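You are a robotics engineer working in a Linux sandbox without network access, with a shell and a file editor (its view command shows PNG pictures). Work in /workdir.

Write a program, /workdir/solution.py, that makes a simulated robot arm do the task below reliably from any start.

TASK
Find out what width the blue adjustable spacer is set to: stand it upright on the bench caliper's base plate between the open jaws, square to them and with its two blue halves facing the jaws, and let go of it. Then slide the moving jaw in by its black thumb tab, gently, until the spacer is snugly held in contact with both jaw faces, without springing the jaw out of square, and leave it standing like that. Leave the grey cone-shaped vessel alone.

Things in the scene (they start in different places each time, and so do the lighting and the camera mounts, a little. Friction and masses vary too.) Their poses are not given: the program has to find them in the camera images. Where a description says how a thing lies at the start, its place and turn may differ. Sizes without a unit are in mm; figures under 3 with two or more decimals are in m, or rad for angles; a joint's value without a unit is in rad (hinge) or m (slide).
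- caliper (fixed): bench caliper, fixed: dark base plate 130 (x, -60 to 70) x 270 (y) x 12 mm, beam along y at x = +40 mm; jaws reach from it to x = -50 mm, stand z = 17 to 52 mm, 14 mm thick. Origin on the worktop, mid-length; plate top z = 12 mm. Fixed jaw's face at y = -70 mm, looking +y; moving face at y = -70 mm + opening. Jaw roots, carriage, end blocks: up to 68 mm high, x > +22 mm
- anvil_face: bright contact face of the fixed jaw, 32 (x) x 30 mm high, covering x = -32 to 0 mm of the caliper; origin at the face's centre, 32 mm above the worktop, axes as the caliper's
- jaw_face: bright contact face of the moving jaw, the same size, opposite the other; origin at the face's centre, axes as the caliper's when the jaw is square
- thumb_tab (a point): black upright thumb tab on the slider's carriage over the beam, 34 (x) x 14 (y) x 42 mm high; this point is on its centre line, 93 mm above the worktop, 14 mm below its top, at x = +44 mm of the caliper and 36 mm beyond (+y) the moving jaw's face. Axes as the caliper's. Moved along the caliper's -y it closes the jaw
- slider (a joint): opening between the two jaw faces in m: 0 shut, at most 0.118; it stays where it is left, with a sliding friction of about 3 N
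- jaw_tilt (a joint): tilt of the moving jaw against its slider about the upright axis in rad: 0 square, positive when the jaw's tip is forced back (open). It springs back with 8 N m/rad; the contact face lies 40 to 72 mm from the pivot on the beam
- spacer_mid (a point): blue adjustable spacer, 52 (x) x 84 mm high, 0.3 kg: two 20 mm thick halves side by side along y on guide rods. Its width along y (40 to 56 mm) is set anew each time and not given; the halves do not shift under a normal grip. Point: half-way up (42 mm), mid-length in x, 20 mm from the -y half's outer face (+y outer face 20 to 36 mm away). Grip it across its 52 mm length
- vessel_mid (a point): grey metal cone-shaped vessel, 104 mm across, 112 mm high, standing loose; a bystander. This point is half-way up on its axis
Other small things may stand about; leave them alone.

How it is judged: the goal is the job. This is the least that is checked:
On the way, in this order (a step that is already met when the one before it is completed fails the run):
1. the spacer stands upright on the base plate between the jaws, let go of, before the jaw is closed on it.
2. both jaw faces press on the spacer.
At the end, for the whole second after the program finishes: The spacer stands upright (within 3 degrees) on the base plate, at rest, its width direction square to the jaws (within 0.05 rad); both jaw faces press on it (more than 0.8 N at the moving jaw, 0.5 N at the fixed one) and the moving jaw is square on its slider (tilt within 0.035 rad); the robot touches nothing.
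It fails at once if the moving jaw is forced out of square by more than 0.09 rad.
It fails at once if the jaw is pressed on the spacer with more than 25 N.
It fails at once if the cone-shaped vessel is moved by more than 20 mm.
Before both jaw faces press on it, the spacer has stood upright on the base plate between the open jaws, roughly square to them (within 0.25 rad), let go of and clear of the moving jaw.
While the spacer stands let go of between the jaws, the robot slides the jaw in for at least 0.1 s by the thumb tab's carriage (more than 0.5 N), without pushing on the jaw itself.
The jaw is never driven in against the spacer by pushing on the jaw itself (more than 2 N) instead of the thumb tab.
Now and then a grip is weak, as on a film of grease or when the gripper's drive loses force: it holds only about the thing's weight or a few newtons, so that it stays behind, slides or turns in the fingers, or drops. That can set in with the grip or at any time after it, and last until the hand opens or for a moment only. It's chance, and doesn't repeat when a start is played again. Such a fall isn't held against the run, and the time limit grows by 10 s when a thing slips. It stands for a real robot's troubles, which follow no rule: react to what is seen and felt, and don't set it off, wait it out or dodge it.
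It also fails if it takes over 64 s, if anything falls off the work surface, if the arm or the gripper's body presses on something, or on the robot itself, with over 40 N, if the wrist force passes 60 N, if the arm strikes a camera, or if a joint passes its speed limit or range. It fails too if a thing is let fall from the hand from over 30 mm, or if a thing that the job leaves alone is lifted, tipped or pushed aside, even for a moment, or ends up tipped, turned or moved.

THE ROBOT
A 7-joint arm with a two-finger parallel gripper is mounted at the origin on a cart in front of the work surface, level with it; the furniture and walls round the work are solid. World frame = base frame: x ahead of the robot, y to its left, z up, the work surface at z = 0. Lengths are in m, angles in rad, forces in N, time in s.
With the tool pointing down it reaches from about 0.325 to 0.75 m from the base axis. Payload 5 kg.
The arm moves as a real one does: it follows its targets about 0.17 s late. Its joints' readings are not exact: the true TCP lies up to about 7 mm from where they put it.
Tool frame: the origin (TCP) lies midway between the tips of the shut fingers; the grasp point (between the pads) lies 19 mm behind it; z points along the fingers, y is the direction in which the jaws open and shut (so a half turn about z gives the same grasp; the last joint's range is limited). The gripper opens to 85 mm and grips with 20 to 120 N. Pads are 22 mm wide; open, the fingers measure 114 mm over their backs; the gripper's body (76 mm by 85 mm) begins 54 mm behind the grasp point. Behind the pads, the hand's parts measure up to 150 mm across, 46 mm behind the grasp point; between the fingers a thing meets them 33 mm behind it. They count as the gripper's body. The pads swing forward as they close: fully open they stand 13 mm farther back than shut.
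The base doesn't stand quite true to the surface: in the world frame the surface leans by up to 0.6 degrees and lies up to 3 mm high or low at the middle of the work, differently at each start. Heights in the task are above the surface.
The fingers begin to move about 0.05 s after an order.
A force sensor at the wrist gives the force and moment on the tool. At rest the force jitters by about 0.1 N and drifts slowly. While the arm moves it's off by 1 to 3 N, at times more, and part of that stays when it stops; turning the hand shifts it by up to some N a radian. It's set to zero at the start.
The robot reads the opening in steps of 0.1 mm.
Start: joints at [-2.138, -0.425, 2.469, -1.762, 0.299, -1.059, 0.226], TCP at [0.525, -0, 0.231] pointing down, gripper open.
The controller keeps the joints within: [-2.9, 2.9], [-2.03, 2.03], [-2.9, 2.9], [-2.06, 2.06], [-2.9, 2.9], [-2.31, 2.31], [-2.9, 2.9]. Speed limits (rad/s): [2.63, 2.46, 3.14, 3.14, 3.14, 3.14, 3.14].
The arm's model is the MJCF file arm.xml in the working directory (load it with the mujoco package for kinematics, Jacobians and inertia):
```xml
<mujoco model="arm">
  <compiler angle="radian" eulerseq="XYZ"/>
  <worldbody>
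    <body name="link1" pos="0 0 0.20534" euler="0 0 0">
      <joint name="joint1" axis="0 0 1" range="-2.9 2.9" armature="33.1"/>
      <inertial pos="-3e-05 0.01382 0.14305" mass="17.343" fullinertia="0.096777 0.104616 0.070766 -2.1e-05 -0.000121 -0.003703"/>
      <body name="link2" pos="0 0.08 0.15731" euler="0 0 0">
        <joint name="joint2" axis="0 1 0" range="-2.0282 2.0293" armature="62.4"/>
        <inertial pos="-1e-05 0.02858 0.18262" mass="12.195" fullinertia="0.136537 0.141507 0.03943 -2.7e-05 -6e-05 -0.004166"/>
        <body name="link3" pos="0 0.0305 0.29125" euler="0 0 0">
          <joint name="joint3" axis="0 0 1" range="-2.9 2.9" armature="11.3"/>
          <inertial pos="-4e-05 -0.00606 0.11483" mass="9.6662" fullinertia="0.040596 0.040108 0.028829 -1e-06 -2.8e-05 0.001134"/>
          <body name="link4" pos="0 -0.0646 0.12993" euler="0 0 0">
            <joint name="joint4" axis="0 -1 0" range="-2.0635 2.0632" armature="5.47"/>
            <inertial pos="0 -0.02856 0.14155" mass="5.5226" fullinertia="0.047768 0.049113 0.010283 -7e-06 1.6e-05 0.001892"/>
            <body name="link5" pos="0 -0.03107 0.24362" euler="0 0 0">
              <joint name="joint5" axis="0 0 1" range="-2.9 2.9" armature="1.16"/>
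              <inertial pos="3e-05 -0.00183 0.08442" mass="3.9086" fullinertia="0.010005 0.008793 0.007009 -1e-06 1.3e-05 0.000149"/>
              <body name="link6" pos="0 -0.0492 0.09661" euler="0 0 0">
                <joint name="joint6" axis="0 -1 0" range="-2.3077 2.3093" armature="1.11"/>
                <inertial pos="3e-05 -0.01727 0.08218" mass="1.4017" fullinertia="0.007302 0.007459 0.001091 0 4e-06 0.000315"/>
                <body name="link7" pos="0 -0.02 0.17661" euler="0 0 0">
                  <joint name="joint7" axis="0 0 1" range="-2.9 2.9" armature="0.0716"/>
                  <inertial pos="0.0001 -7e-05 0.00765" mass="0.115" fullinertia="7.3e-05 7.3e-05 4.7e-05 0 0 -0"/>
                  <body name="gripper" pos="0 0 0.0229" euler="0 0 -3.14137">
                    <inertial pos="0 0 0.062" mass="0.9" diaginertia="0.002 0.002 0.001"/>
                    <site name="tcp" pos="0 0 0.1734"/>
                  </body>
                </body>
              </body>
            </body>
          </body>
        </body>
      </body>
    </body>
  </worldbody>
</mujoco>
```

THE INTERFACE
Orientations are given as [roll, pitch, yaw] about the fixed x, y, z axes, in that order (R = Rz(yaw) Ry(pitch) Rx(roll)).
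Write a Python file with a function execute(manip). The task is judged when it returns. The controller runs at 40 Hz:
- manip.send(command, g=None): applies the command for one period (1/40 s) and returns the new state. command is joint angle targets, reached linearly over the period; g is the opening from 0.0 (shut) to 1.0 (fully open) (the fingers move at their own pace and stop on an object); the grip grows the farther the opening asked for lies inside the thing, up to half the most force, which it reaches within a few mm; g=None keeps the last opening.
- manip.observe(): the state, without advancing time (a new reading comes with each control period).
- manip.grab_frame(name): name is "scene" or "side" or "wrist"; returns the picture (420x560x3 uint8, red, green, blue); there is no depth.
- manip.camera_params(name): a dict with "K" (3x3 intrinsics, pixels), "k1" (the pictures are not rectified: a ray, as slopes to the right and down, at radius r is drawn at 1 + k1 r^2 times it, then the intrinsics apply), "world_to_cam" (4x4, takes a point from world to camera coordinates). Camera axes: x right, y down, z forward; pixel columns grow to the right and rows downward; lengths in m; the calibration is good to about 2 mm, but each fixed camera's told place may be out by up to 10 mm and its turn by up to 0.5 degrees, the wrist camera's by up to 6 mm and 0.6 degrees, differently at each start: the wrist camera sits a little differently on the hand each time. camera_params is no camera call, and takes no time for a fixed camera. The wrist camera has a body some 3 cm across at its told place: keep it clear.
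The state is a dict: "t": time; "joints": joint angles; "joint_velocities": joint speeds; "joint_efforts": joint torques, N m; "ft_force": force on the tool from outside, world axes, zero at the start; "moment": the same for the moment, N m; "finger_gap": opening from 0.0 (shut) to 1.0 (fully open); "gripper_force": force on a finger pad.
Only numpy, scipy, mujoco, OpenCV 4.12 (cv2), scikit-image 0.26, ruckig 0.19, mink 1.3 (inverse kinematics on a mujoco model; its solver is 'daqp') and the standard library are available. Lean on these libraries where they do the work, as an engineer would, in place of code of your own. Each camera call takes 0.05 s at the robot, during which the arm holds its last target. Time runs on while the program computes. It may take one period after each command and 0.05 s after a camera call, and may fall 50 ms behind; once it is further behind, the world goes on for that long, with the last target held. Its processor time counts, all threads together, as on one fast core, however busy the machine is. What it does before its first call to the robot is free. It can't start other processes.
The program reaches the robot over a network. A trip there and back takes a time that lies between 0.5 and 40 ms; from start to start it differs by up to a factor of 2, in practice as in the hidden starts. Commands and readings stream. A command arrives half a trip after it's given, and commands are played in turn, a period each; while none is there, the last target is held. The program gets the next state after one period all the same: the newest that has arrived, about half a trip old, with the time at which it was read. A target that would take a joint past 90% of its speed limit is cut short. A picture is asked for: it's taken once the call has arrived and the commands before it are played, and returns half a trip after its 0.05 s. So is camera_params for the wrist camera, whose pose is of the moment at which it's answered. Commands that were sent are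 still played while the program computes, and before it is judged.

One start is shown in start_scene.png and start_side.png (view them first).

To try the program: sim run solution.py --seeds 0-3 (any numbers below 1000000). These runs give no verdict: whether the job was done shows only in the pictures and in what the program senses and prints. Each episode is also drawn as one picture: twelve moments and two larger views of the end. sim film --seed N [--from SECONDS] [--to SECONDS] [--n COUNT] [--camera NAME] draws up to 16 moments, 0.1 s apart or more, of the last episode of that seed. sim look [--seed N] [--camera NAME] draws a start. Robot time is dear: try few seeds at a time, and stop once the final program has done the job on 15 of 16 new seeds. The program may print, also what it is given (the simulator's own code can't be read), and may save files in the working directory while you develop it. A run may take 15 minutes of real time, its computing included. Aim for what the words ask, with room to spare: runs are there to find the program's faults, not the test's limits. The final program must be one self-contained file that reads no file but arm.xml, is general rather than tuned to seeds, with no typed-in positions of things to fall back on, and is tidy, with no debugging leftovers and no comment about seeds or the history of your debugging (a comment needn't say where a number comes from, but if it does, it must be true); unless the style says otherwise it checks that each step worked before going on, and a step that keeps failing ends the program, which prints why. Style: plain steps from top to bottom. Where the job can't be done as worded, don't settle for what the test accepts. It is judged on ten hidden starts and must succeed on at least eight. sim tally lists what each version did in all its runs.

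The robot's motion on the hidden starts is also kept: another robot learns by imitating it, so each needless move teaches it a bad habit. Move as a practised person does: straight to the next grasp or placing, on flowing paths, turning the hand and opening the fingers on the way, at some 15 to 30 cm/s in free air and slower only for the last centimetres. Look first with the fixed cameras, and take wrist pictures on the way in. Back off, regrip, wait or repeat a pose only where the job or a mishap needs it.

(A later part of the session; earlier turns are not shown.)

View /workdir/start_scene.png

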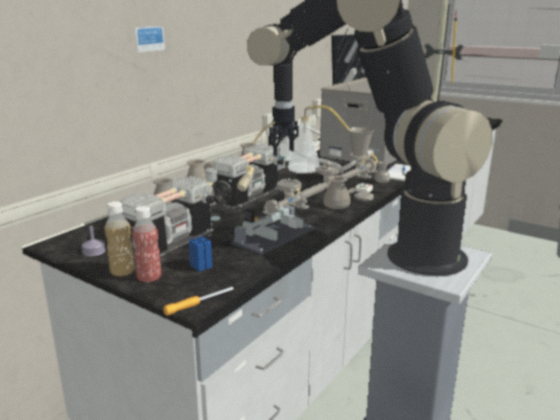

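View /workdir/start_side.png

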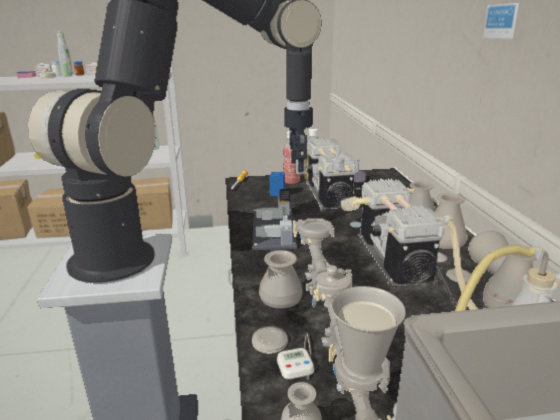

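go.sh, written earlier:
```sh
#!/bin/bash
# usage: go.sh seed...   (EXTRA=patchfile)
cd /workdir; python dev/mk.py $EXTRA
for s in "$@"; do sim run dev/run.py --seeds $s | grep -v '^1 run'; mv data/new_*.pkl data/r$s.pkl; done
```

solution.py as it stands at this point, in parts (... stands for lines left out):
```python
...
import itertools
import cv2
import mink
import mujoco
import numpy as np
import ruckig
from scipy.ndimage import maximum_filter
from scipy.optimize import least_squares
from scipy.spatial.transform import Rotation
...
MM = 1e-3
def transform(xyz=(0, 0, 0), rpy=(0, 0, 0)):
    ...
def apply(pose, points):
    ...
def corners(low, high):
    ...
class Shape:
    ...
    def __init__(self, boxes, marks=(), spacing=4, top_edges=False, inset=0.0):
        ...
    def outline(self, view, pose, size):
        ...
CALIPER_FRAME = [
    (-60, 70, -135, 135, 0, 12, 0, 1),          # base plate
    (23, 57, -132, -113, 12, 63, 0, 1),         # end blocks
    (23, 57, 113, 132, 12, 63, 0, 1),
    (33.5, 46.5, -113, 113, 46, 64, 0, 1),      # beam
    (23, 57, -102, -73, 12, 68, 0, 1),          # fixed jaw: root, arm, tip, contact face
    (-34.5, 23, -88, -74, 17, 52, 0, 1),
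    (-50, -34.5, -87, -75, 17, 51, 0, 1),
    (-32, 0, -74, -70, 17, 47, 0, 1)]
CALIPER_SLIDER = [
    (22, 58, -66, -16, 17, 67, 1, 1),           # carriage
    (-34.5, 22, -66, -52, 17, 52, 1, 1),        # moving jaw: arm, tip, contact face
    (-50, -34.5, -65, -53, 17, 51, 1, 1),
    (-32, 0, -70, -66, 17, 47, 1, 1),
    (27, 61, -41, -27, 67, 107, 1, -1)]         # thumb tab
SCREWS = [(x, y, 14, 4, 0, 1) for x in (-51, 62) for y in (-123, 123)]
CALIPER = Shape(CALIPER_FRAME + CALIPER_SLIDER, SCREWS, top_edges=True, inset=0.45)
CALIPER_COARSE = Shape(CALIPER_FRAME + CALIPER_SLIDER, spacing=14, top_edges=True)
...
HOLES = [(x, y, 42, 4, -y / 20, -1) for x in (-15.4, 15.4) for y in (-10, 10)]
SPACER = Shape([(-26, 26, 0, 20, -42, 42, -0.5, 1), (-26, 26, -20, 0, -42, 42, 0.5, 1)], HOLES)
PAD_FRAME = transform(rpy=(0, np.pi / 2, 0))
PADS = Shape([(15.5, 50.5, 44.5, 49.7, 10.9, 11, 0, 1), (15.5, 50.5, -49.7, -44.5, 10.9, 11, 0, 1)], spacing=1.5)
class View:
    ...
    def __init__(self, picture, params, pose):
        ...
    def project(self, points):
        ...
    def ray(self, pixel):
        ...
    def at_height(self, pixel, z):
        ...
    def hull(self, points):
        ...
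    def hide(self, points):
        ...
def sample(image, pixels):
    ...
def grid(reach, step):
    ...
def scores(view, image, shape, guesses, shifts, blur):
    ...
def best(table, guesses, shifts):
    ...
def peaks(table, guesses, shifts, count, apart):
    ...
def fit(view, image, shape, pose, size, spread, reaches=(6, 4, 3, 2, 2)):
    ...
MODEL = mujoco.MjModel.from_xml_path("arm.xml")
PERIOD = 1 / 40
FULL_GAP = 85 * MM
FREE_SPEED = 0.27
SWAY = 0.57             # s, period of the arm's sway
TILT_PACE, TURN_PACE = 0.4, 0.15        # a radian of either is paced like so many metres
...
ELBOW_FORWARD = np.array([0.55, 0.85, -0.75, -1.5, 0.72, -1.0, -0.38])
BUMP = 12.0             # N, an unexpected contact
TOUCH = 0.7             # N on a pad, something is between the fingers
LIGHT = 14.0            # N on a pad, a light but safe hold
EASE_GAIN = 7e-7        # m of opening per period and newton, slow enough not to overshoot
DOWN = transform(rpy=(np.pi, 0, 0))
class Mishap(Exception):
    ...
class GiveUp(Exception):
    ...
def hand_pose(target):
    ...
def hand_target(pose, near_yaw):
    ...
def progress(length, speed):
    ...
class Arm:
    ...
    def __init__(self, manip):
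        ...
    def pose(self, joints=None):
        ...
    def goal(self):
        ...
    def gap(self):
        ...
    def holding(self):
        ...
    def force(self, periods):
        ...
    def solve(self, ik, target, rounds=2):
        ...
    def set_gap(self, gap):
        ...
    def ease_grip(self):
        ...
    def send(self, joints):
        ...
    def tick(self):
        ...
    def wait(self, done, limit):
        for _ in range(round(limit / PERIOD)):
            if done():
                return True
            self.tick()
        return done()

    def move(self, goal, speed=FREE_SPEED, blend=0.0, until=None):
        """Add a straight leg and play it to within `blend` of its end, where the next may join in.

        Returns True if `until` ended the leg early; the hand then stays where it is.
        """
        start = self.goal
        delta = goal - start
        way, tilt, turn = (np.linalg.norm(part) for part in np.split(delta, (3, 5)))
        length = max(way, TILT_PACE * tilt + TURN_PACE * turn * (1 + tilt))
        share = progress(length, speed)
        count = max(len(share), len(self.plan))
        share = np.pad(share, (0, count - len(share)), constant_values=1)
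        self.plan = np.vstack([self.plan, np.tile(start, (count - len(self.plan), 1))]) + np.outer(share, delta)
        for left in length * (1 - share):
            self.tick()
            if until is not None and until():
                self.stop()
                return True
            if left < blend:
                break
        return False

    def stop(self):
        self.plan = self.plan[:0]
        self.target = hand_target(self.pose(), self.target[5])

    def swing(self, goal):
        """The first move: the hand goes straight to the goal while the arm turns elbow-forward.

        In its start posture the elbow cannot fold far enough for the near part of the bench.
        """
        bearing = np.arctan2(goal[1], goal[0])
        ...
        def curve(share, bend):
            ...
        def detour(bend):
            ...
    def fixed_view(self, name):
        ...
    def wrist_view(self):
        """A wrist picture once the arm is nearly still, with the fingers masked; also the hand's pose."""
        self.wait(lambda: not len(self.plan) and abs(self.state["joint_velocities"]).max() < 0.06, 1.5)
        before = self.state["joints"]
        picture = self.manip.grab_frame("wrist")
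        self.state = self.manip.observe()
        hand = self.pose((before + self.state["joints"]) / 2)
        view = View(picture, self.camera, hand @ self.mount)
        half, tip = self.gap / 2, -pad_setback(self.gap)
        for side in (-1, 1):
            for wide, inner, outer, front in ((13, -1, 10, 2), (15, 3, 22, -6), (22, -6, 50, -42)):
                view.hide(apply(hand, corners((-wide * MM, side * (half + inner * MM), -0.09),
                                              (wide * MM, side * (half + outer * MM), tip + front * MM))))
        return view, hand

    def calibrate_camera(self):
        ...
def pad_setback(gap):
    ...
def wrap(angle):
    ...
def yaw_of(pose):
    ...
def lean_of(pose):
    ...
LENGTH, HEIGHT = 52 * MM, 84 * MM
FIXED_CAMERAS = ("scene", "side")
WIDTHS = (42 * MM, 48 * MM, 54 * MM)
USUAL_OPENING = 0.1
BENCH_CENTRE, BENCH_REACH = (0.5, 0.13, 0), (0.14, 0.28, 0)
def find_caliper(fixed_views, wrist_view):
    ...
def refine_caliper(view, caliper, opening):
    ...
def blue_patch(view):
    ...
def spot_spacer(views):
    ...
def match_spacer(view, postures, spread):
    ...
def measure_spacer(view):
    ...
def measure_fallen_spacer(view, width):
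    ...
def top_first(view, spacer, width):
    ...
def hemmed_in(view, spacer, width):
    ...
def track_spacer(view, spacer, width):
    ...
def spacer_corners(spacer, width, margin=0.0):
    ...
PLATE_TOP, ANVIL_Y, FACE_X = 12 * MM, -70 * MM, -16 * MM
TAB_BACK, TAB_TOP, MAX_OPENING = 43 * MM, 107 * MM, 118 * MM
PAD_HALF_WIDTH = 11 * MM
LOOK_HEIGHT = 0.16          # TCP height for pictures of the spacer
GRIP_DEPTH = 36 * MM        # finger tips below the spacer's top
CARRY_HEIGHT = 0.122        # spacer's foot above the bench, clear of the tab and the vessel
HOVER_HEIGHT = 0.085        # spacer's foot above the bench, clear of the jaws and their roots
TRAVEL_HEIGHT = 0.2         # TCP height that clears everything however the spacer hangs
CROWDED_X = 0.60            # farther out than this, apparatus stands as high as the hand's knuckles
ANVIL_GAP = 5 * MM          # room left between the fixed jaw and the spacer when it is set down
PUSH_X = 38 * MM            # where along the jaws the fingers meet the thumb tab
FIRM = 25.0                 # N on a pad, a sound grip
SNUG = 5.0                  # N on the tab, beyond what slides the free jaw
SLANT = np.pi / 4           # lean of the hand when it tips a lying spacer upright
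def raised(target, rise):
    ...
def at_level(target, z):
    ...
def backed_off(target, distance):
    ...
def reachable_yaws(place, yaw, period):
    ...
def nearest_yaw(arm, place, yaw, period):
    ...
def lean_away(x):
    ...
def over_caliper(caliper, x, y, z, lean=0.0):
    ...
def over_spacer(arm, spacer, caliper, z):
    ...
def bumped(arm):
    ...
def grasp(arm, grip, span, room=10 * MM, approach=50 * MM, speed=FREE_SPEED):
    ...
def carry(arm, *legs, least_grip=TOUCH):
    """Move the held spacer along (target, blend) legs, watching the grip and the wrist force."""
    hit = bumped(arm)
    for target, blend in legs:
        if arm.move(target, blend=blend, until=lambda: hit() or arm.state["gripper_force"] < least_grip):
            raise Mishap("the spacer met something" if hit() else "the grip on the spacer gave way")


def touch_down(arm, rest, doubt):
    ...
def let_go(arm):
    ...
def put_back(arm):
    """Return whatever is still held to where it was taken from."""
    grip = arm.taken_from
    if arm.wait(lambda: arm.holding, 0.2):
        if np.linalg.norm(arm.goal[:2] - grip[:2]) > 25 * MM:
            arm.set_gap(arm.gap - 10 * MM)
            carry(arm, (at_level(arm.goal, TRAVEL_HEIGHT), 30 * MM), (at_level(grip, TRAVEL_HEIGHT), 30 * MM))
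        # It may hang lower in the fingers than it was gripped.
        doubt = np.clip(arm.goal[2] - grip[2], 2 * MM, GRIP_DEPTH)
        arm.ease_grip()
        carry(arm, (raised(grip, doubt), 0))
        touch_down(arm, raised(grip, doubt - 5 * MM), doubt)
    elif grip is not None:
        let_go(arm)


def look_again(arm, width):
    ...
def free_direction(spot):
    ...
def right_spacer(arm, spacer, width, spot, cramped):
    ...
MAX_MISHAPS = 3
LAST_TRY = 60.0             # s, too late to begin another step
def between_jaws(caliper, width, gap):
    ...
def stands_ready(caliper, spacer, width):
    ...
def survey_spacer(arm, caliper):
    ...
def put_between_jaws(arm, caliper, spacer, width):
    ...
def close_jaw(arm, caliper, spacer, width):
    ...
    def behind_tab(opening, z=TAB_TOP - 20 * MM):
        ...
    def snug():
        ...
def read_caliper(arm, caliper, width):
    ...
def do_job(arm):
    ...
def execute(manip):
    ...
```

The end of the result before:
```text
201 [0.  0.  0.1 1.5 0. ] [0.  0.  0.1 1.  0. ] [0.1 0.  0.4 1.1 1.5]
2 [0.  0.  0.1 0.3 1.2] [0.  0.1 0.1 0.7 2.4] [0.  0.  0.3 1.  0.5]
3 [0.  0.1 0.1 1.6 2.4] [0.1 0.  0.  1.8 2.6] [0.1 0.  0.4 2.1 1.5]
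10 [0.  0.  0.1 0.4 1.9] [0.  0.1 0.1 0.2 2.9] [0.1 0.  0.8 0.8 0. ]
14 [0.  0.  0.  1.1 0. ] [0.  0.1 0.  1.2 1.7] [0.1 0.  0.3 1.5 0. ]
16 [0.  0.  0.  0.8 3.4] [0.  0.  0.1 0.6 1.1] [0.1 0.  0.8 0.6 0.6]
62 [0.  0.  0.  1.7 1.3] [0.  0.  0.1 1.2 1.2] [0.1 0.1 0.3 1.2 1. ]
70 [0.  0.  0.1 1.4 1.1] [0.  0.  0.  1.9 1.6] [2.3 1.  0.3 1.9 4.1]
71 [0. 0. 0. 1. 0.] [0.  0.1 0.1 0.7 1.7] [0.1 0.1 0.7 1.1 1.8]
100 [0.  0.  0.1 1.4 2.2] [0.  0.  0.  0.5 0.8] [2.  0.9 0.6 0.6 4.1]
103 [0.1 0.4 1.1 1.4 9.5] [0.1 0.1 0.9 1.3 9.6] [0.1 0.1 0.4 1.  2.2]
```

```bash
cd /workdir && awk 'length>120{print FNR}' solution.py; md5sum solution.py; sim run solution.py --seeds 204-207
```

```text
01a66ffcdf4d3e4908dbc5cd94f74448  solution.py
seed 204: ran (20.97 s, 1.47 s of it while the program computed)
  peaks (forces smoothed over 0.04 s; joint_speed as a share of its limit): {'wrist_N': 16.4, 'joint_speed': 0.7}
  printed:
    The spacer is set to 45.0 mm by the caliper (44.5 mm by camera alone).
seed 205: ran (20.92 s, 1.12 s of it while the program computed)
  peaks (forces smoothed over 0.04 s; joint_speed as a share of its limit): {'wrist_N': 16.59, 'joint_speed': 0.64}
  printed:
    The spacer is set to 44.1 mm by the caliper (44.0 mm by camera alone).
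seed 206: ran (20.18 s, 1.08 s of it while the program computed)
  peaks (forces smoothed over 0.04 s; joint_speed as a share of its limit): {'wrist_N': 15.05, 'joint_speed': 0.74}
  printed:
    The spacer is set to 44.3 mm by the caliper (43.7 mm by camera alone).
seed 207: ran (21.03 s, 1.33 s of it while the program computed)
  peaks (forces smoothed over 0.04 s; joint_speed as a share of its limit): {'wrist_N': 11.16, 'joint_speed': 0.6}
  printed:
    The spacer is set to 48.8 mm by the caliper (48.3 mm by camera alone).
seed 204 drawn, picture: /workdir/pics/film_68_204.png
seed 205 drawn, picture: /workdir/pics/film_68_205.png
seed 206 drawn, picture: /workdir/pics/film_68_206.png
seed 207 drawn, picture: /workdir/pics/film_68_207.png
4 run
```

```bash
cd /workdir && sim run solution.py --seeds 208-211
```

```text
seed 208: ran (21.04 s, 1.03 s of it while the program computed)
  peaks (forces smoothed over 0.04 s; joint_speed as a share of its limit): {'wrist_N': 14.9, 'joint_speed': 0.62}
  printed:
    The spacer is set to 52.1 mm by the caliper (52.0 mm by camera alone).
seed 209: ran (21.17 s, 1.67 s of it while the program computed)
  peaks (forces smoothed over 0.04 s; joint_speed as a share of its limit): {'wrist_N': 13.27, 'joint_speed': 0.69}
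  printed:
    The spacer is set to 51.8 mm by the caliper (51.4 mm by camera alone).
seed 210: ran (21.03 s, 1.16 s of it while the program computed)
  peaks (forces smoothed over 0.04 s; joint_speed as a share of its limit): {'wrist_N': 9.84, 'joint_speed': 0.64}
  printed:
    The spacer is set to 49.8 mm by the caliper (49.3 mm by camera alone).
seed 211: ran (20.33 s, 1.02 s of it while the program computed)
  peaks (forces smoothed over 0.04 s; joint_speed as a share of its limit): {'wrist_N': 16.89, 'joint_speed': 0.64}
  printed:
    The spacer is set to 54.8 mm by the caliper (54.6 mm by camera alone).
seed 208 drawn, picture: /workdir/pics/film_72_208.png
seed 209 drawn, picture: /workdir/pics/film_72_209.png
seed 210 drawn, picture: /workdir/pics/film_72_210.png
seed 211 drawn, picture: /workdir/pics/film_72_211.png
4 run
```

```bash
cd /workdir && sim run solution.py --seeds 212-215
```

```text
seed 212: ran (20.57 s, 0.86 s of it while the program computed)
  peaks (forces smoothed over 0.04 s; joint_speed as a share of its limit): {'wrist_N': 15.74, 'joint_speed': 0.64}
  printed:
    The spacer is set to 44.6 mm by the caliper (44.5 mm by camera alone).
seed 213: ran (20.73 s, 1.23 s of it while the program computed)
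  peaks (forces smoothed over 0.04 s; joint_speed as a share of its limit): {'wrist_N': 11.07, 'joint_speed': 0.63}
  printed:
    The spacer is set to 53.1 mm by the caliper (52.7 mm by camera alone).
seed 214: ran (21.07 s, 1.12 s of it while the program computed)
  peaks (forces smoothed over 0.04 s; joint_speed as a share of its limit): {'wrist_N': 10.78, 'joint_speed': 0.66}
  printed:
    The spacer is set to 53.2 mm by the caliper (52.5 mm by camera alone).
seed 215: ran (22.27 s, 1.94 s of it while the program computed)
  peaks (forces smoothed over 0.04 s; joint_speed as a share of its limit): {'wrist_N': 17.97, 'joint_speed': 0.66}
  printed:
    The spacer is set to 43.6 mm by the caliper (43.2 mm by camera alone).
seed 212 drawn, picture: /workdir/pics/film_76_212.png
seed 213 drawn, picture: /workdir/pics/film_76_213.png
seed 214 drawn, picture: /workdir/pics/film_76_214.png
seed 215 drawn, picture: /workdir/pics/film_76_215.png
4 run
```

```bash
cd /workdir && sim run solution.py --seeds 216-219; sim tally | tail -9; md5sum solution.py; python - <<'E'
import cv2,glob,numpy as np
ims=[]
for s in range(204,220):
    im=cv2.imread(sorted(glob.glob(f'pics/film_*_{s}.png'))[-1])[675:1025,130:530].copy();cv2.putText(im,str(s),(5,340),0,.8,(0,255,255),2);ims.append(im)
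cv2.imwrite('a.png',np.vstack([np.hstack(ims[i:i+4]) for i in range(0,16,4)]))
E
```

View /workdir/a.png

```text
seed 216: ran (20.69 s, 1.32 s of it while the program computed)
  peaks (forces smoothed over 0.04 s; joint_speed as a share of its limit): {'wrist_N': 9.89, 'joint_speed': 0.64}
  printed:
    The spacer is set to 54.6 mm by the caliper (54.4 mm by camera alone).
seed 217: ran (21.47 s, 0.75 s of it while the program computed)
  peaks (forces smoothed over 0.04 s; joint_speed as a share of its limit): {'wrist_N': 9.64, 'joint_speed': 0.64}
  printed:
    The spacer is set to 53.6 mm by the caliper (53.5 mm by camera alone).
seed 218: ran (20.92 s, 0.82 s of it while the program computed)
  peaks (forces smoothed over 0.04 s; joint_speed as a share of its limit): {'wrist_N': 10.26, 'joint_speed': 0.64}
  printed:
    The spacer is set to 45.9 mm by the caliper (45.6 mm by camera alone).
seed 219: ran (8.47 s, 0.78 s of it while the program computed)
  peaks (forces smoothed over 0.04 s; joint_speed as a share of its limit): {'wrist_N': 43.85, 'joint_speed': 0.62}
  printed:
    Mishap: the grip on the spacer gave way.
    Mishap: the spacer met something.
    Mishap: the spacer met something.
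    Mishap: the spacer met something.
    Stopped: the spacer met something.
seed 216 drawn, picture: /workdir/pics/film_80_216.png
seed 217 drawn, picture: /workdir/pics/film_80_217.png
seed 218 drawn, picture: /workdir/pics/film_80_218.png
seed 219 drawn, picture: /workdir/pics/film_80_219.png
4 run
version 19, dev/run.py: 1 runs, on seeds 3; peak wrist force 62 N, highest fall 94 mm, largest shift of a thing to be left alone 0 mm
version 20, dev/run.py: 1 runs, on seeds 3; peak wrist force 10 N, highest fall 99 mm, largest shift of a thing to be left alone 0 mm
version 21, dev/run.py: 1 runs, on seeds 2; peak wrist force 16 N, highest fall 74 mm, largest shift of a thing to be left alone 0 mm
version 22, dev/run.py: 1 runs, on seeds 71; peak wrist force 17 N, highest fall 0 mm, largest shift of a thing to be left alone 0 mm
version 23, solution.py: 4 runs, on seeds 100-103; peak wrist force 20 N, highest fall 17 mm, largest shift of a thing to be left alone 0 mm
version 24, dev/run.py: 1 runs, on seeds 103; peak wrist force 10 N, highest fall 15 mm, largest shift of a thing to be left alone 0 mm
version 25, dev/run.py: 3 runs, on seeds 100,103,201; peak wrist force 12 N, highest fall 0 mm, largest shift of a thing to be left alone 0 mm
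version 26, solution.py: 4 runs, on seeds 200-203; peak wrist force 12 N, highest fall 0 mm, largest shift of a thing to be left alone 0 mm
version 27, solution.py as it stands: 16 runs, on seeds 204-219; peak wrist force 44 N, highest fall 0 mm, largest shift of a thing to be left alone 0 mm
01a66ffcdf4d3e4908dbc5cd94f74448  solution.py
```

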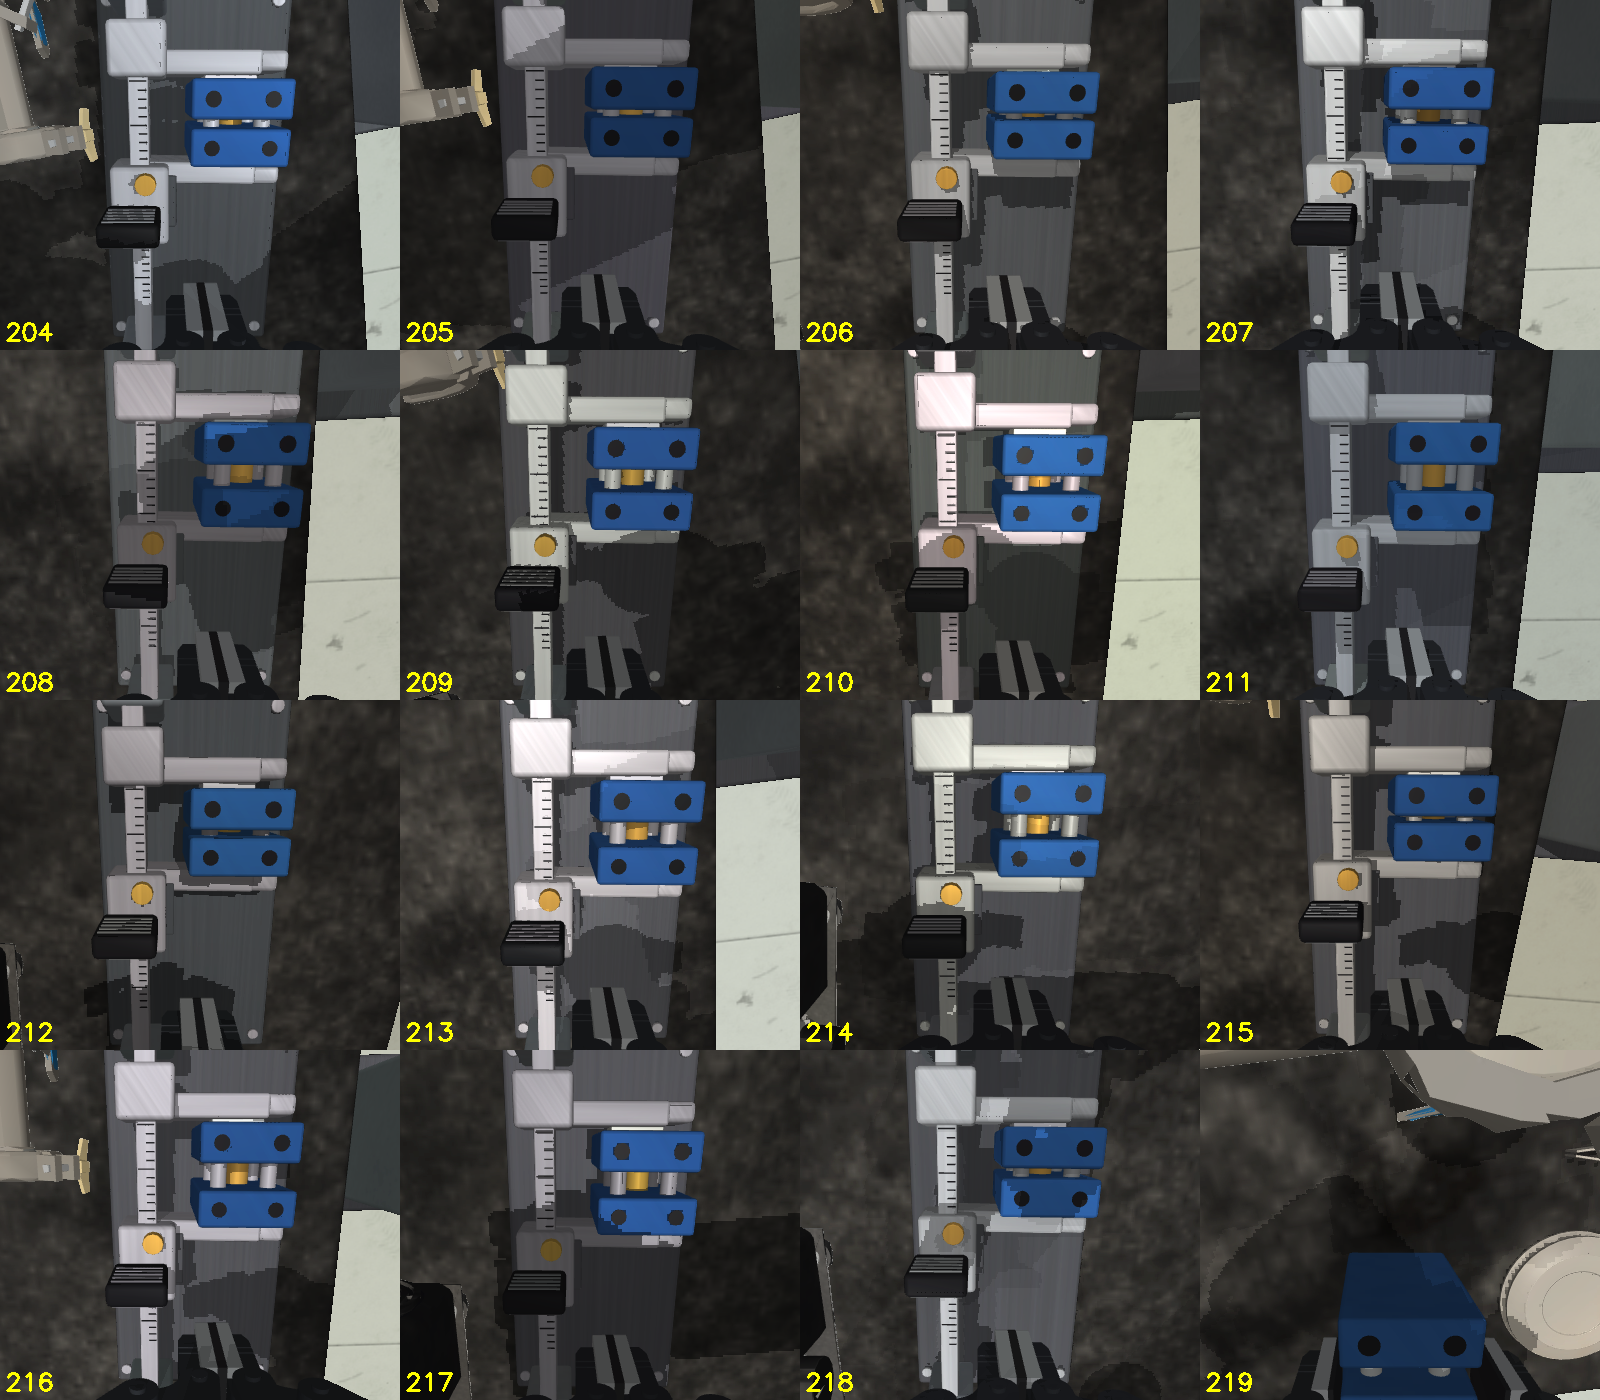

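```bash
cd /workdir && sim film --seed 219 --from 5.3 --to 7.55 --n 16 --camera wrist; sim film --seed 219 --from 5.3 --to 7.55 --n 16 --camera side
```

```text
picture: /workdir/pics/part_12_219.png
picture: /workdir/pics/part_13_219.png
```

View /workdir/pics/part_12_219.png

View /workdir/pics/part_13_219.png

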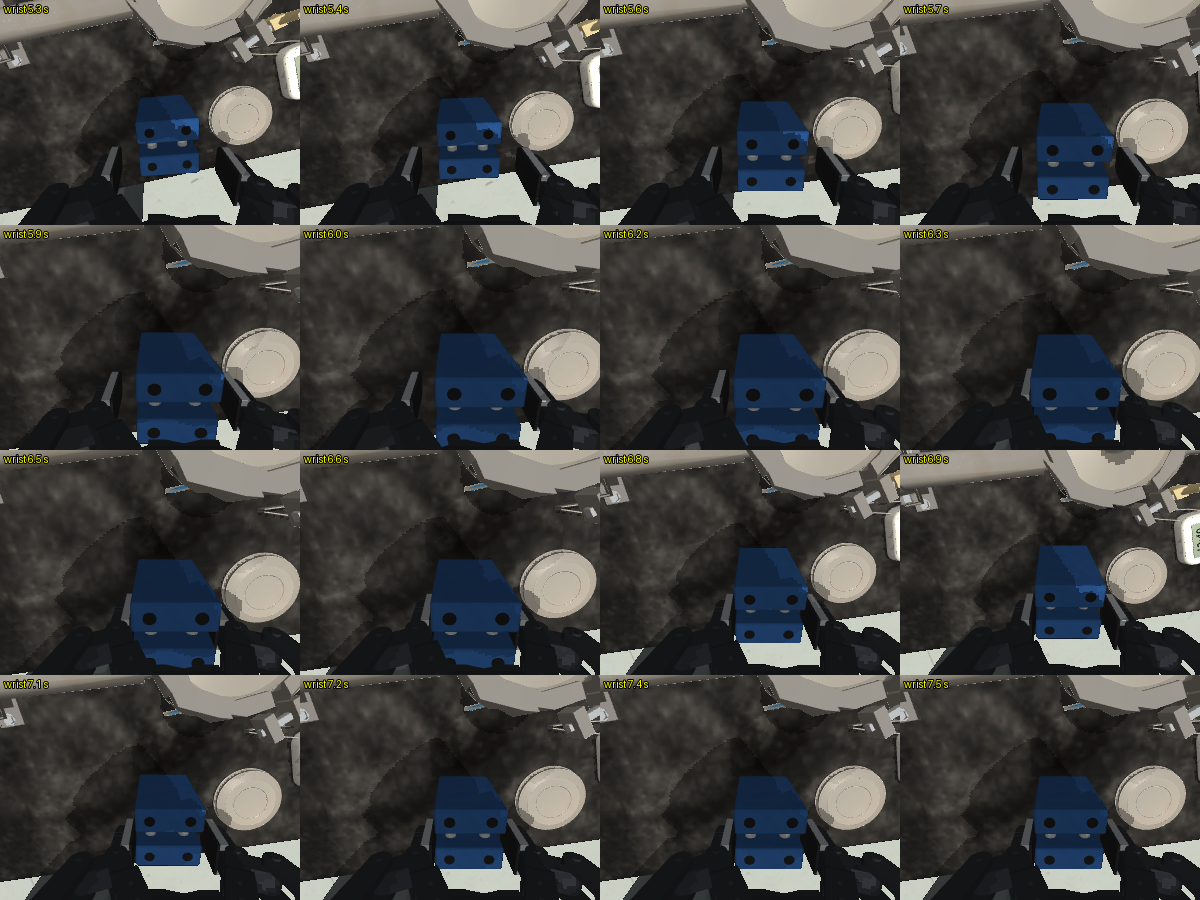

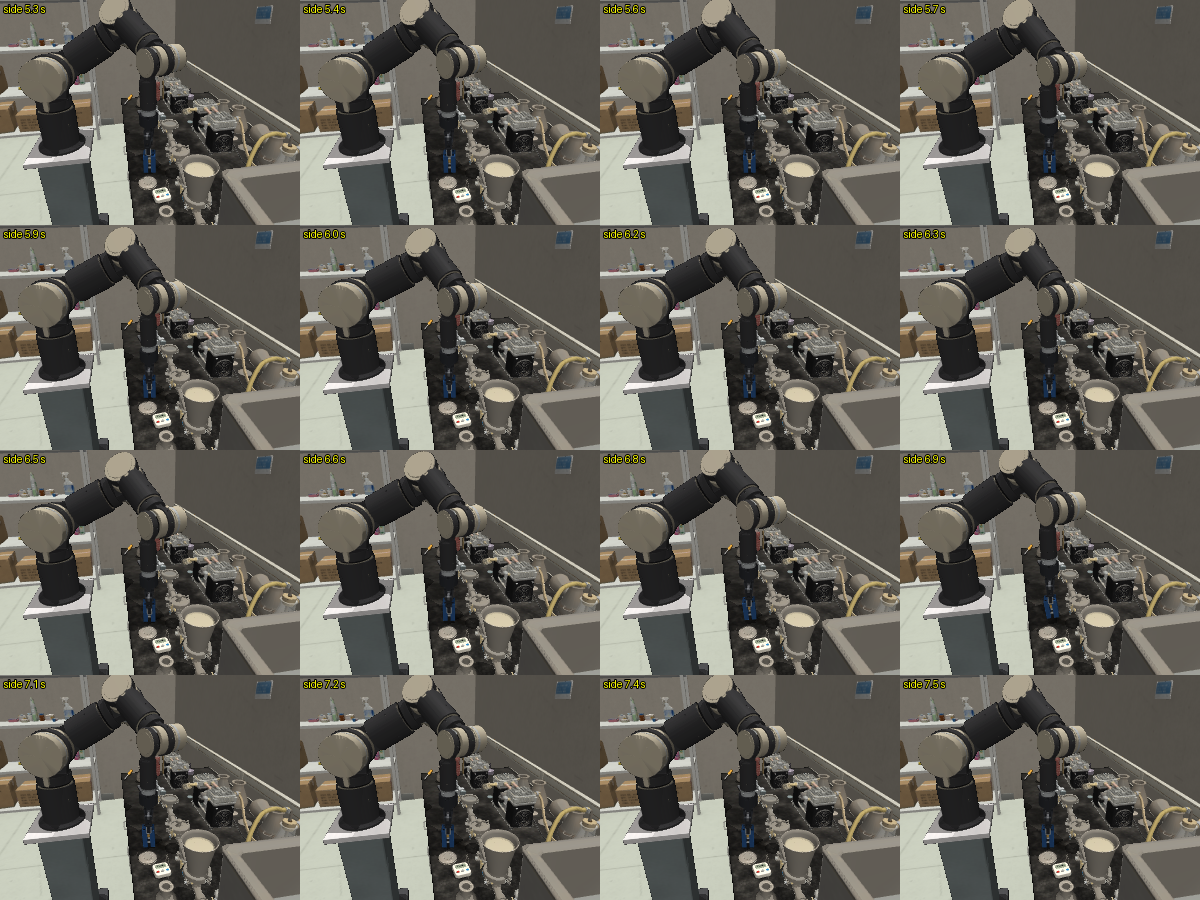

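```bash
cd /workdir && cp solution.py dev/sol_v27.py && python - <<'E'
s=open('solution.py').read()
def R(a,b):
    global s
    assert s.count(a)==1,(a,s.count(a)); s=s.replace(a,b)
R('''blend=0.0, until=None):''','''blend=0.0, until=None, unless=None):''')
R('''        Returns True if `until` ended the leg early; the hand then stays where it is.
''','''        Returns True if the leg ended early. On `until`, a contact, the lagging hand is held where it
        has got to; on `unless` it runs out to the last target sent.
''')
R('''                self.stop()
                return True
''','''                self.plan, self.target = self.plan[:0], hand_target(self.pose(), self.target[5])
                return True
            if unless is not None and unless():
                self.plan = self.plan[:0]
                return True
''')
R('''    def stop(self):
        self.plan = self.plan[:0]
        self.target = hand_target(self.pose(), self.target[5])

''','''    def settle(self):
        self.wait(lambda: not len(self.plan) and abs(self.state["joint_velocities"]).max() < 0.06, 1.5)

''')
R('''        self.wait(lambda: not len(self.plan) and abs(self.state["joint_velocities"]).max() < 0.06, 1.5)
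        before =''','''        self.settle()
        before =''')
R('''until=lambda: hit() or arm.state["gripper_force"] < least_grip):''','''until=hit, unless=lambda: arm.state["gripper_force"] < least_grip):''')
R('''    grip = arm.taken_from
    if arm.wait(''','''    grip = arm.taken_from
    arm.settle()
    if arm.wait(''')
R('''        doubt = np.clip(arm.goal[2] - grip[2], 2 * MM, GRIP_DEPTH)
        arm.ease_grip()
        carry(arm, (raised(grip, doubt), 0))
        touch_down(arm, raised(grip, doubt - 5 * MM), doubt)
    elif grip is not None:
''','''        doubt = np.clip(arm.goal[2] - grip[2], 2 * MM, GRIP_DEPTH + 4 * MM)
        arm.ease_grip()
        if not arm.move(raised(grip, doubt), until=bumped(arm), unless=lambda: not arm.holding):
            touch_down(arm, raised(grip, doubt - 5 * MM), doubt)
    if arm.taken_from is not None:
''')
open('solution.py','w').write(s)
E
grep -n "\.stop(" solution.py; cat > dev/x.py <<'E'
def _extra(rec):
    # the spacer stays behind while the pads report a firm grip, until the tips reach its top edge
    f=globals()['carry'];st={'n':0,'on':False}
    def c(arm,*a,**k):
        st['n']+=1
        if st['n']==1:
            z0=arm.taken_from[2];gap=arm.gap;st['on']=True;send=rec.send
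            def s(q,g=None):
                if arm.pose()[2,3]>z0+.020: st['on']=False
                r=send(q,(gap+1.1e-3)/.085 if st['on'] else g)
                return dict(r,gripper_force=63.) if arm.pose()[2,3]<z0+.034 and arm.taken_from is not None and st['n']==1 else r
            rec.send=s
        return f(arm,*a,**k)
    globals()['carry']=c
E
EXTRA=dev/x.py dev/go.sh 219; python dev/show.py 219 | sed 's/ *fit [A-Z]* [0-9.]*;//g'; python dev/show.py 219 5.5 8 3
```

```text
seed 219: ran (21.55 s, 0.57 s of it while the program computed)
  peaks (forces smoothed over 0.04 s; joint_speed as a share of its limit): {'wrist_N': 9.58, 'joint_speed': 0.62}
  printed:
    The spacer is set to 52.8 mm by the caliper (52.6 mm by camera alone).
seed 219 drawn, picture: /workdir/pics/film_81_219.png

find_caliper    0.22-0.53 [508.5 236.0 0.0|0.000 0.000 0.160]
spot_spacer     0.53-0.53 [422.8 -302.5 38.3|0.000 0.000 2.967]
measure_spacer  3.46-3.46 [426.5 -295.1 30.3|-0.002 0.002 1.411] 0.0526
grasp           3.46-5.91
track_spacer    9.48-9.48 [497.3 203.1 98.7|-0.009 -0.006 0.160]
refine_caliper  9.48-9.58 [510.0 230.2 -6.1|0.008 -0.004 0.155] 0.0860
touch_down      10.81-12.56
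track_spacer    12.62-12.62 [500.0 188.7 47.2|0.007 -0.004 0.153]
put_between_jaws 3.46-12.62 [500.0 188.7 47.2|0.007 -0.004 0.153] [510.0 230.2 -6.1|0.008 -0.004 0.155]
close_jaw       12.62-19.97
track_spacer    20.17-20.17 [499.6 184.3 42.9|0.009 -0.006 0.147]
refine_caliper  20.17-20.25 [510.0 229.9 -6.6|0.009 -0.002 0.156] 0.0528
5.56 [ 426.5 -295.1   31.4] [ 426.1 -294.4   34.8] [ 0.3  0.4 -0.1] gap 72.1/72 F 0
5.63 [ 426.5 -295.1   31.7] [ 425.6 -294.5   31.8] [0.2 0.4 0.2] gap 72.1/72 F 0
5.71 [ 426.5 -295.1   32.6] [ 425.6 -294.8   31. ] [0.  0.  0.2] gap 72.1/42 F 0
5.78 [ 426.5 -295.1   33.8] [ 426.  -295.1   31.7] [0.5 0.5 0.6] gap 66.3/42 F 0
5.86 [ 426.5 -295.1   35. ] [ 426.6 -295.5   33. ] [0.3 0.5 0.3] gap 55.5/42 F 0
5.93 [ 426.5 -295.1   36.2] [ 427.1 -295.5   34.4] [ 0.7 -0.  -2.7] gap 50.9/52 F 63
6.01 [ 426.5 -295.1   38.7] [ 427.1 -295.5   35.6] [ 0.8 -3.5 -1.1] gap 52.0/52 F 1
6.08 [ 426.5 -295.1   45.1] [ 426.5 -295.4   36.8] [ 1.   0.9 -0.1] gap 52.1/52 F 0
6.16 [ 426.5 -295.1   55.9] [ 425.5 -295.3   39.2] [ 0.2  1.  -0.7] gap 52.1/52 F 0
6.23 [ 426.5 -295.1   70.7] [ 424.5 -295.2   44.5] [ 0.2  0.9 -0.5] gap 52.1/52 F 0
6.31 [ 426.5 -295.1   87.4] [ 424.1 -295.1   54.2] [ 0.2  0.5 -1.5] gap 52.1/52 F 0
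6.38 [ 426.5 -295.1  104.1] [ 424.9 -295.    68.6] [-0.1 -0.6 -4.7] gap 50.0/42 F 47
6.46 [ 426.5 -295.1  120.9] [ 426.3 -295.    85.6] [ 2.   0.6 -3.1] gap 49.5/42 F 63
6.53 [ 426.5 -295.   137.4] [ 427.4 -295.1  103.6] [-0.3  0.7 -3.6] gap 49.5/42 F 63
6.61 [ 426.7 -293.6  151.5] [ 428.  -295.2  121.2] [ 0.6  0.5 -2.5] gap 49.5/42 F 63
6.68 [ 427.3 -289.7  161.2] [ 428.3 -295.   137.6] [ 0.9  0.3 -1.5] gap 49.5/42 F 63
6.76 [ 428.2 -283.1  166.4] [ 428.4 -293.9  151.5] [ 0.2  0.2 -1.3] gap 49.5/42 F 63
6.83 [ 429.6 -273.8  167.7] [ 428.7 -290.8  161.9] [-0.1  0.1 -2.2] gap 49.5/42 F 63
6.91 [ 431.2 -262.   167.7] [ 430.  -285.3  168.3] [ 0.6 -0.7 -1.7] gap 49.5/42 F 63
6.98 [ 433.3 -247.5  167.7] [ 430.7 -276.2  170.6] [ 0.3 -0.4 -2.5] gap 49.5/42 F 63
7.06 [ 435.7 -230.3  167.7] [ 431.6 -264.3  170.7] [ 0.7 -0.2 -2.5] gap 49.5/42 F 63
7.13 [ 438.5 -210.9  167.7] [ 433.4 -249.9  170. ] [ 0.  -0.  -2.6] gap 49.5/42 F 63
7.21 [ 441.3 -190.9  167.7] [ 435.8 -233.1  169.6] [ 0.8 -0.1 -3.3] gap 49.5/42 F 63
7.28 [ 444.2 -170.8  167.7] [ 438.7 -214.3  169.7] [ 0.6 -0.4 -3.3] gap 49.5/42 F 63
7.36 [ 447.1 -150.8  167.7] [ 442.  -194.3  170.1] [ 1.  -0.  -1.8] gap 49.5/42 F 63
7.43 [ 449.9 -130.7  167.7] [ 445.3 -173.9  170.4] [ 0.   0.6 -2.5] gap 49.5/42 F 63
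7.51 [ 452.8 -110.7  167.7] [ 448.4 -153.5  170.7] [ 0.7  0.2 -3.1] gap 49.5/42 F 63
7.58 [455.6 -90.6 167.7] [ 451.3 -133.3  170.7] [ 1.6  0.1 -3.2] gap 49.5/42 F 63
7.66 [458.5 -70.6 167.7] [ 454.2 -113.2  170.7] [ 1.4  0.3 -3.2] gap 49.5/42 F 63
7.73 [461.3 -50.5 167.7] [457.  -93.2 170.7] [ 1.4  0.3 -3.3] gap 49.5/42 F 63
7.81 [464.2 -30.5 167.7] [459.8 -73.2 170.7] [ 0.3  0.4 -2.6] gap 49.5/42 F 63
7.88 [467.  -10.4 167.7] [462.4 -53.2 170.8] [ 1.1  0.5 -2.4] gap 49.5/42 F 63
7.96 [469.9   9.6 167.7] [465.1 -33.6 170.8] [ 2.2 -0.1 -2.6] gap 49.5/42 F 63
```

```bash
cd /workdir && sed -i 's/z0+.020/z0+.030/' dev/x.py; EXTRA=dev/x.py dev/go.sh 219; python dev/show.py 219 | sed 's/ *fit [A-Z]* [0-9.]*;//g'; python dev/show.py 219 6 9 4
(sed 's/gap+1.1e-3/gap+.55e-3/' dev/x2.py; echo DROP=0.5) > dev/x.py; EXTRA=dev/x.py dev/go.sh 70; python dev/show.py 70 | sed 's/ *fit [A-Z]* [0-9.]*;//g'
```

```text
seed 219: ran (32.65 s, 1.54 s of it while the program computed)
  peaks (forces smoothed over 0.04 s; joint_speed as a share of its limit): {'wrist_N': 6.13, 'joint_speed': 0.62}
  printed:
    Mishap: the grip on the spacer gave way.
    Mishap: the grip on the spacer is weak or askew.
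    Mishap: the grip on the spacer is weak or askew.
    Mishap: the grip on the spacer is weak or askew.
    Stopped: the spacer could not be stood between the jaws.
seed 219 drawn, picture: /workdir/pics/film_82_219.png

find_caliper    0.22-0.90 [508.5 236.0 0.0|0.000 0.000 0.160]
spot_spacer     0.90-0.97 [422.8 -302.5 38.3|0.000 0.000 2.967]
measure_spacer  3.83-3.94 [426.5 -295.1 30.2|-0.002 0.002 1.412] 0.0526
grasp           3.94-6.39 
put_back        6.89-7.54
measure_fallen_spacer 8.94-9.10 [425.0 -294.5 30.6|0.004 -0.010 1.407]
look_again      7.54-9.10 [425.0 -294.5 30.6|0.004 -0.010 1.407] True
touch_down      12.12-15.32 
put_back        10.68-15.32
measure_fallen_spacer 16.86-17.16 [424.6 -294.2 31.1|0.003 -0.009 1.405]
look_again      15.32-17.16 [424.6 -294.2 31.1|0.003 -0.009 1.405] True
touch_down      20.18-23.38 
put_back        18.73-23.38
measure_fallen_spacer 24.91-25.12 [424.3 -293.8 30.8|0.004 -0.009 1.401]
look_again      23.38-25.12 [424.3 -293.8 30.8|0.004 -0.009 1.401] True
touch_down      28.15-31.35 
put_back        26.70-31.35 
6.07 [ 426.5 -295.1   31.4] [ 425.9 -294.5   33.5] [0.5 0.5 0. ] gap 72.1/72 F 0
6.17 [ 426.5 -295.1   32.2] [ 425.5 -294.7   31. ] [0.1 0.4 0.2] gap 72.1/72 F 0
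6.27 [ 426.5 -295.1   33.7] [ 425.9 -295.1   31.6] [0.5 0.5 0.4] gap 66.3/42 F 0
6.37 [ 426.5 -295.1   35.3] [ 426.8 -295.6   33.4] [0.6 1.5 2.6] gap 51.7/42 F 2
6.47 [ 426.5 -295.1   37.4] [ 427.2 -295.5   35.2] [ 0.8  0.9 -1.2] gap 51.9/52 F 1
6.57 [ 426.5 -295.1   45. ] [ 426.5 -295.4   36.8] [ 0.6  0.8 -0.8] gap 52.1/52 F 0
6.67 [ 426.5 -295.1   60.4] [ 425.1 -295.3   40.5] [ 0.9  1.  -0.4] gap 52.1/52 F 0
6.77 [ 426.5 -295.1   81.7] [ 424.1 -295.1   50.4] [ 0.3  0.8 -0.1] gap 52.1/52 F 0
6.87 [ 426.5 -295.1  104.1] [ 424.9 -295.    68.6] [ 0.6 -0.1 -0.6] gap 52.1/42 F 0
6.97 [ 426.5 -295.1  109.7] [ 426.9 -295.2   91.6] [0.7 0.4 0.7] gap 43.0/42 F 0
7.07 [ 426.5 -295.1  109.7] [ 430.  -296.1  109.5] [ 1.1 -0.1  1.1] gap 42.0/42 F 0
7.17 [ 426.5 -295.1  109.7] [ 429.8 -296.3  114.4] [0.4 0.4 0.9] gap 42.0/42 F 0
7.27 [ 426.5 -295.1  109.7] [ 427.5 -295.1  110.6] [0.6 0.9 0.1] gap 42.0/42 F 0
7.37 [ 426.5 -295.1  109.7] [ 425.3 -294.3  106.4] [0.7 0.5 0.2] gap 42.0/42 F 0
7.47 [ 426.5 -295.1  109.7] [ 424.8 -294.4  105.8] [0.6 0.5 0.6] gap 47.9/68 F 0
7.57 [ 426.5 -295.1  109.7] [ 425.5 -294.8  107.5] [ 1.   0.5 -0.2] gap 62.4/68 F 0
7.67 [ 426.5 -295.1  111.6] [ 426.4 -295.2  109.5] [0.7 0.2 0.3] gap 68.0/68 F 0
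7.77 [ 426.5 -295.1  118.5] [ 426.2 -295.1  111. ] [ 0.4  0.5 -0.1] gap 68.0/68 F 0
7.87 [ 426.5 -295.1  127.2] [ 425.6 -294.9  114.2] [0.6 0.2 0.3] gap 68.0/68 F 0
7.97 [ 426.5 -295.1  136. ] [ 425.7 -294.9  121.2] [1.  0.4 0.1] gap 68.0/68 F 0
8.07 [ 426.5 -295.1  144.8] [ 426.4 -295.2  130.7] [ 0.7 -0.2 -0.5] gap 68.0/68 F 0
8.17 [ 426.5 -295.1  153.4] [ 426.9 -295.5  140.7] [0.  0.4 0.4] gap 73.8/85 F 0
8.27 [ 426.5 -295.1  158.9] [ 427.1 -295.4  149.6] [0.2 0.5 0.1] gap 84.8/85 F 0
8.37 [ 426.5 -295.1  159.8] [ 427.2 -295.4  156.4] [ 0.1  1.2 -0. ] gap 85.0/85 F 0
8.47 [ 426.5 -295.1  159.8] [ 427.1 -295.5  159.7] [0.8 0.3 0.4] gap 85.0/85 F 0
8.57 [ 426.5 -295.1  159.9] [ 426.5 -295.5  160. ] [0.3 0.4 0.2] gap 85.0/85 F 0
8.67 [ 426.5 -295.1  159.9] [ 426.2 -295.2  159.5] [ 0.2  0.6 -0.3] gap 85.0/85 F 0
8.77 [ 426.5 -295.1  160. ] [ 426.2 -295.   159.2] [ 0.3  0.4 -0.1] gap 85.0/85 F 0
8.87 [ 426.5 -295.1  160. ] [ 426.2 -295.   159.2] [ 0.4  0.3 -0. ] gap 85.0/85 F 0
seed 70: ran (19.55 s, 0.81 s of it while the program computed)
  peaks (forces smoothed over 0.04 s; joint_speed as a share of its limit): {'wrist_N': 16.75, 'joint_speed': 0.75}
  printed:
    The spacer is set to 48.4 mm by the caliper (48.0 mm by camera alone).
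seed 70 drawn, picture: /workdir/pics/film_83_70.png

find_caliper    0.23-0.63 [489.0 205.5 0.0|0.000 0.000 0.120]
spot_spacer     0.63-0.68 [393.7 424.3 42.4|0.000 0.000 1.222]
measure_spacer  3.59-3.69 [386.7 413.6 33.3|-0.002 -0.015 1.171] 0.0480
grasp           3.69-5.47
track_spacer    8.07-8.07 [475.9 174.1 130.8|-0.010 -0.009 0.114]
refine_caliper  8.07-8.17 [487.0 199.3 -9.0|0.000 -0.004 0.139] 0.0845
touch_down      9.52-10.54
track_spacer    10.61-10.66 [476.5 156.1 47.3|0.011 -0.014 0.137]
put_between_jaws 3.69-10.66 [476.5 156.1 47.3|0.011 -0.014 0.137] [487.0 199.3 -9.0|0.000 -0.004 0.139]
close_jaw       10.66-17.98
track_spacer    18.14-18.14 [476.5 151.6 42.5|0.008 -0.017 0.132]
refine_caliper  18.14-18.25 [487.0 199.0 -7.6|0.002 -0.007 0.141] 0.0484
```

```bash
cd /workdir && cat > dev/x.py <<'E'
def _extra(rec):
    f=globals()['carry'];st={'n':0,'on':False}
    def c(arm,*a,**k):
        st['n']+=1
        if st['n']==1:
            z0=arm.taken_from[2];gap=arm.gap;st['on']=True;send=rec.send
            def s(q,g=None):
                if arm.pose()[2,3]>z0+.030: st['on']=False
                r=send(q,(gap+1.1e-3)/.085 if st['on'] else g)
                return dict(r,gripper_force=63.) if st['on'] else r
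            rec.send=s
        return f(arm,*a,**k)
    globals()['carry']=c
E
EXTRA=dev/x.py dev/go.sh 219
(sed 's/gap+1.1e-3/gap+.55e-3/' dev/x2.py; echo DROP=0.3) > dev/x.py; EXTRA=dev/x.py dev/go.sh 70; python dev/show.py 70 | sed 's/ *fit [A-Z]* [0-9.]*;//g'; sim tally | tail -3
```

```text
seed 219: ran (25.77 s, 0.88 s of it while the program computed)
  peaks (forces smoothed over 0.04 s; joint_speed as a share of its limit): {'wrist_N': 9.12, 'joint_speed': 0.62}
  printed:
    Mishap: the grip on the spacer gave way.
    The spacer is set to 52.7 mm by the caliper (52.6 mm by camera alone).
seed 219 drawn, picture: /workdir/pics/film_84_219.png
seed 70: ran (27.07 s, 0.66 s of it while the program computed)
  peaks (forces smoothed over 0.04 s; joint_speed as a share of its limit): {'wrist_N': 34.94, 'joint_speed': 0.75}
  printed:
    Mishap: the grip on the spacer gave way.
    The spacer is set to 48.6 mm by the caliper (48.0 mm by camera alone).
seed 70 drawn, picture: /workdir/pics/film_85_70.png

find_caliper    0.23-0.53 [489.0 205.5 0.0|0.000 0.000 0.120]
spot_spacer     0.53-0.53 [393.7 424.3 42.4|0.000 0.000 1.222]
measure_spacer  3.43-3.48 [386.7 413.6 33.3|-0.002 -0.015 1.171] 0.0480
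grasp           3.48-5.26 
touch_down      6.78-9.63 
put_back        5.68-9.63
measure_fallen_spacer 11.14-11.29 [387.8 414.1 32.8|-0.004 -0.016 1.163]
look_again      9.63-11.29 [387.8 414.1 32.8|-0.004 -0.016 1.163] True
grasp           11.29-13.07
track_spacer    15.71-15.71 [475.8 174.4 131.1|-0.010 -0.009 0.117]
refine_caliper  15.71-15.78 [487.1 199.2 -9.0|0.000 -0.004 0.139] 0.0787
touch_down      17.12-18.18
track_spacer    18.23-18.23 [476.4 156.1 47.2|0.011 -0.014 0.137]
put_between_jaws 11.29-18.23 [476.4 156.1 47.2|0.011 -0.014 0.137] [487.1 199.2 -9.0|0.000 -0.004 0.139]
close_jaw       18.23-25.51
track_spacer    25.68-25.68 [476.4 151.6 42.6|0.008 -0.016 0.132]
refine_caliper  25.68-25.77 [487.0 198.9 -7.7|0.002 -0.007 0.141] 0.0486
version 31, dev/run.py: 1 runs, on seeds 219; peak wrist force 9 N, highest fall 0 mm, largest shift of a thing to be left alone 0 mm
version 32, dev/run.py: 1 runs, on seeds 70; peak wrist force 35 N, highest fall 0 mm, largest shift of a thing to be left alone 0 mm
The program as it stands hasn't run.
```

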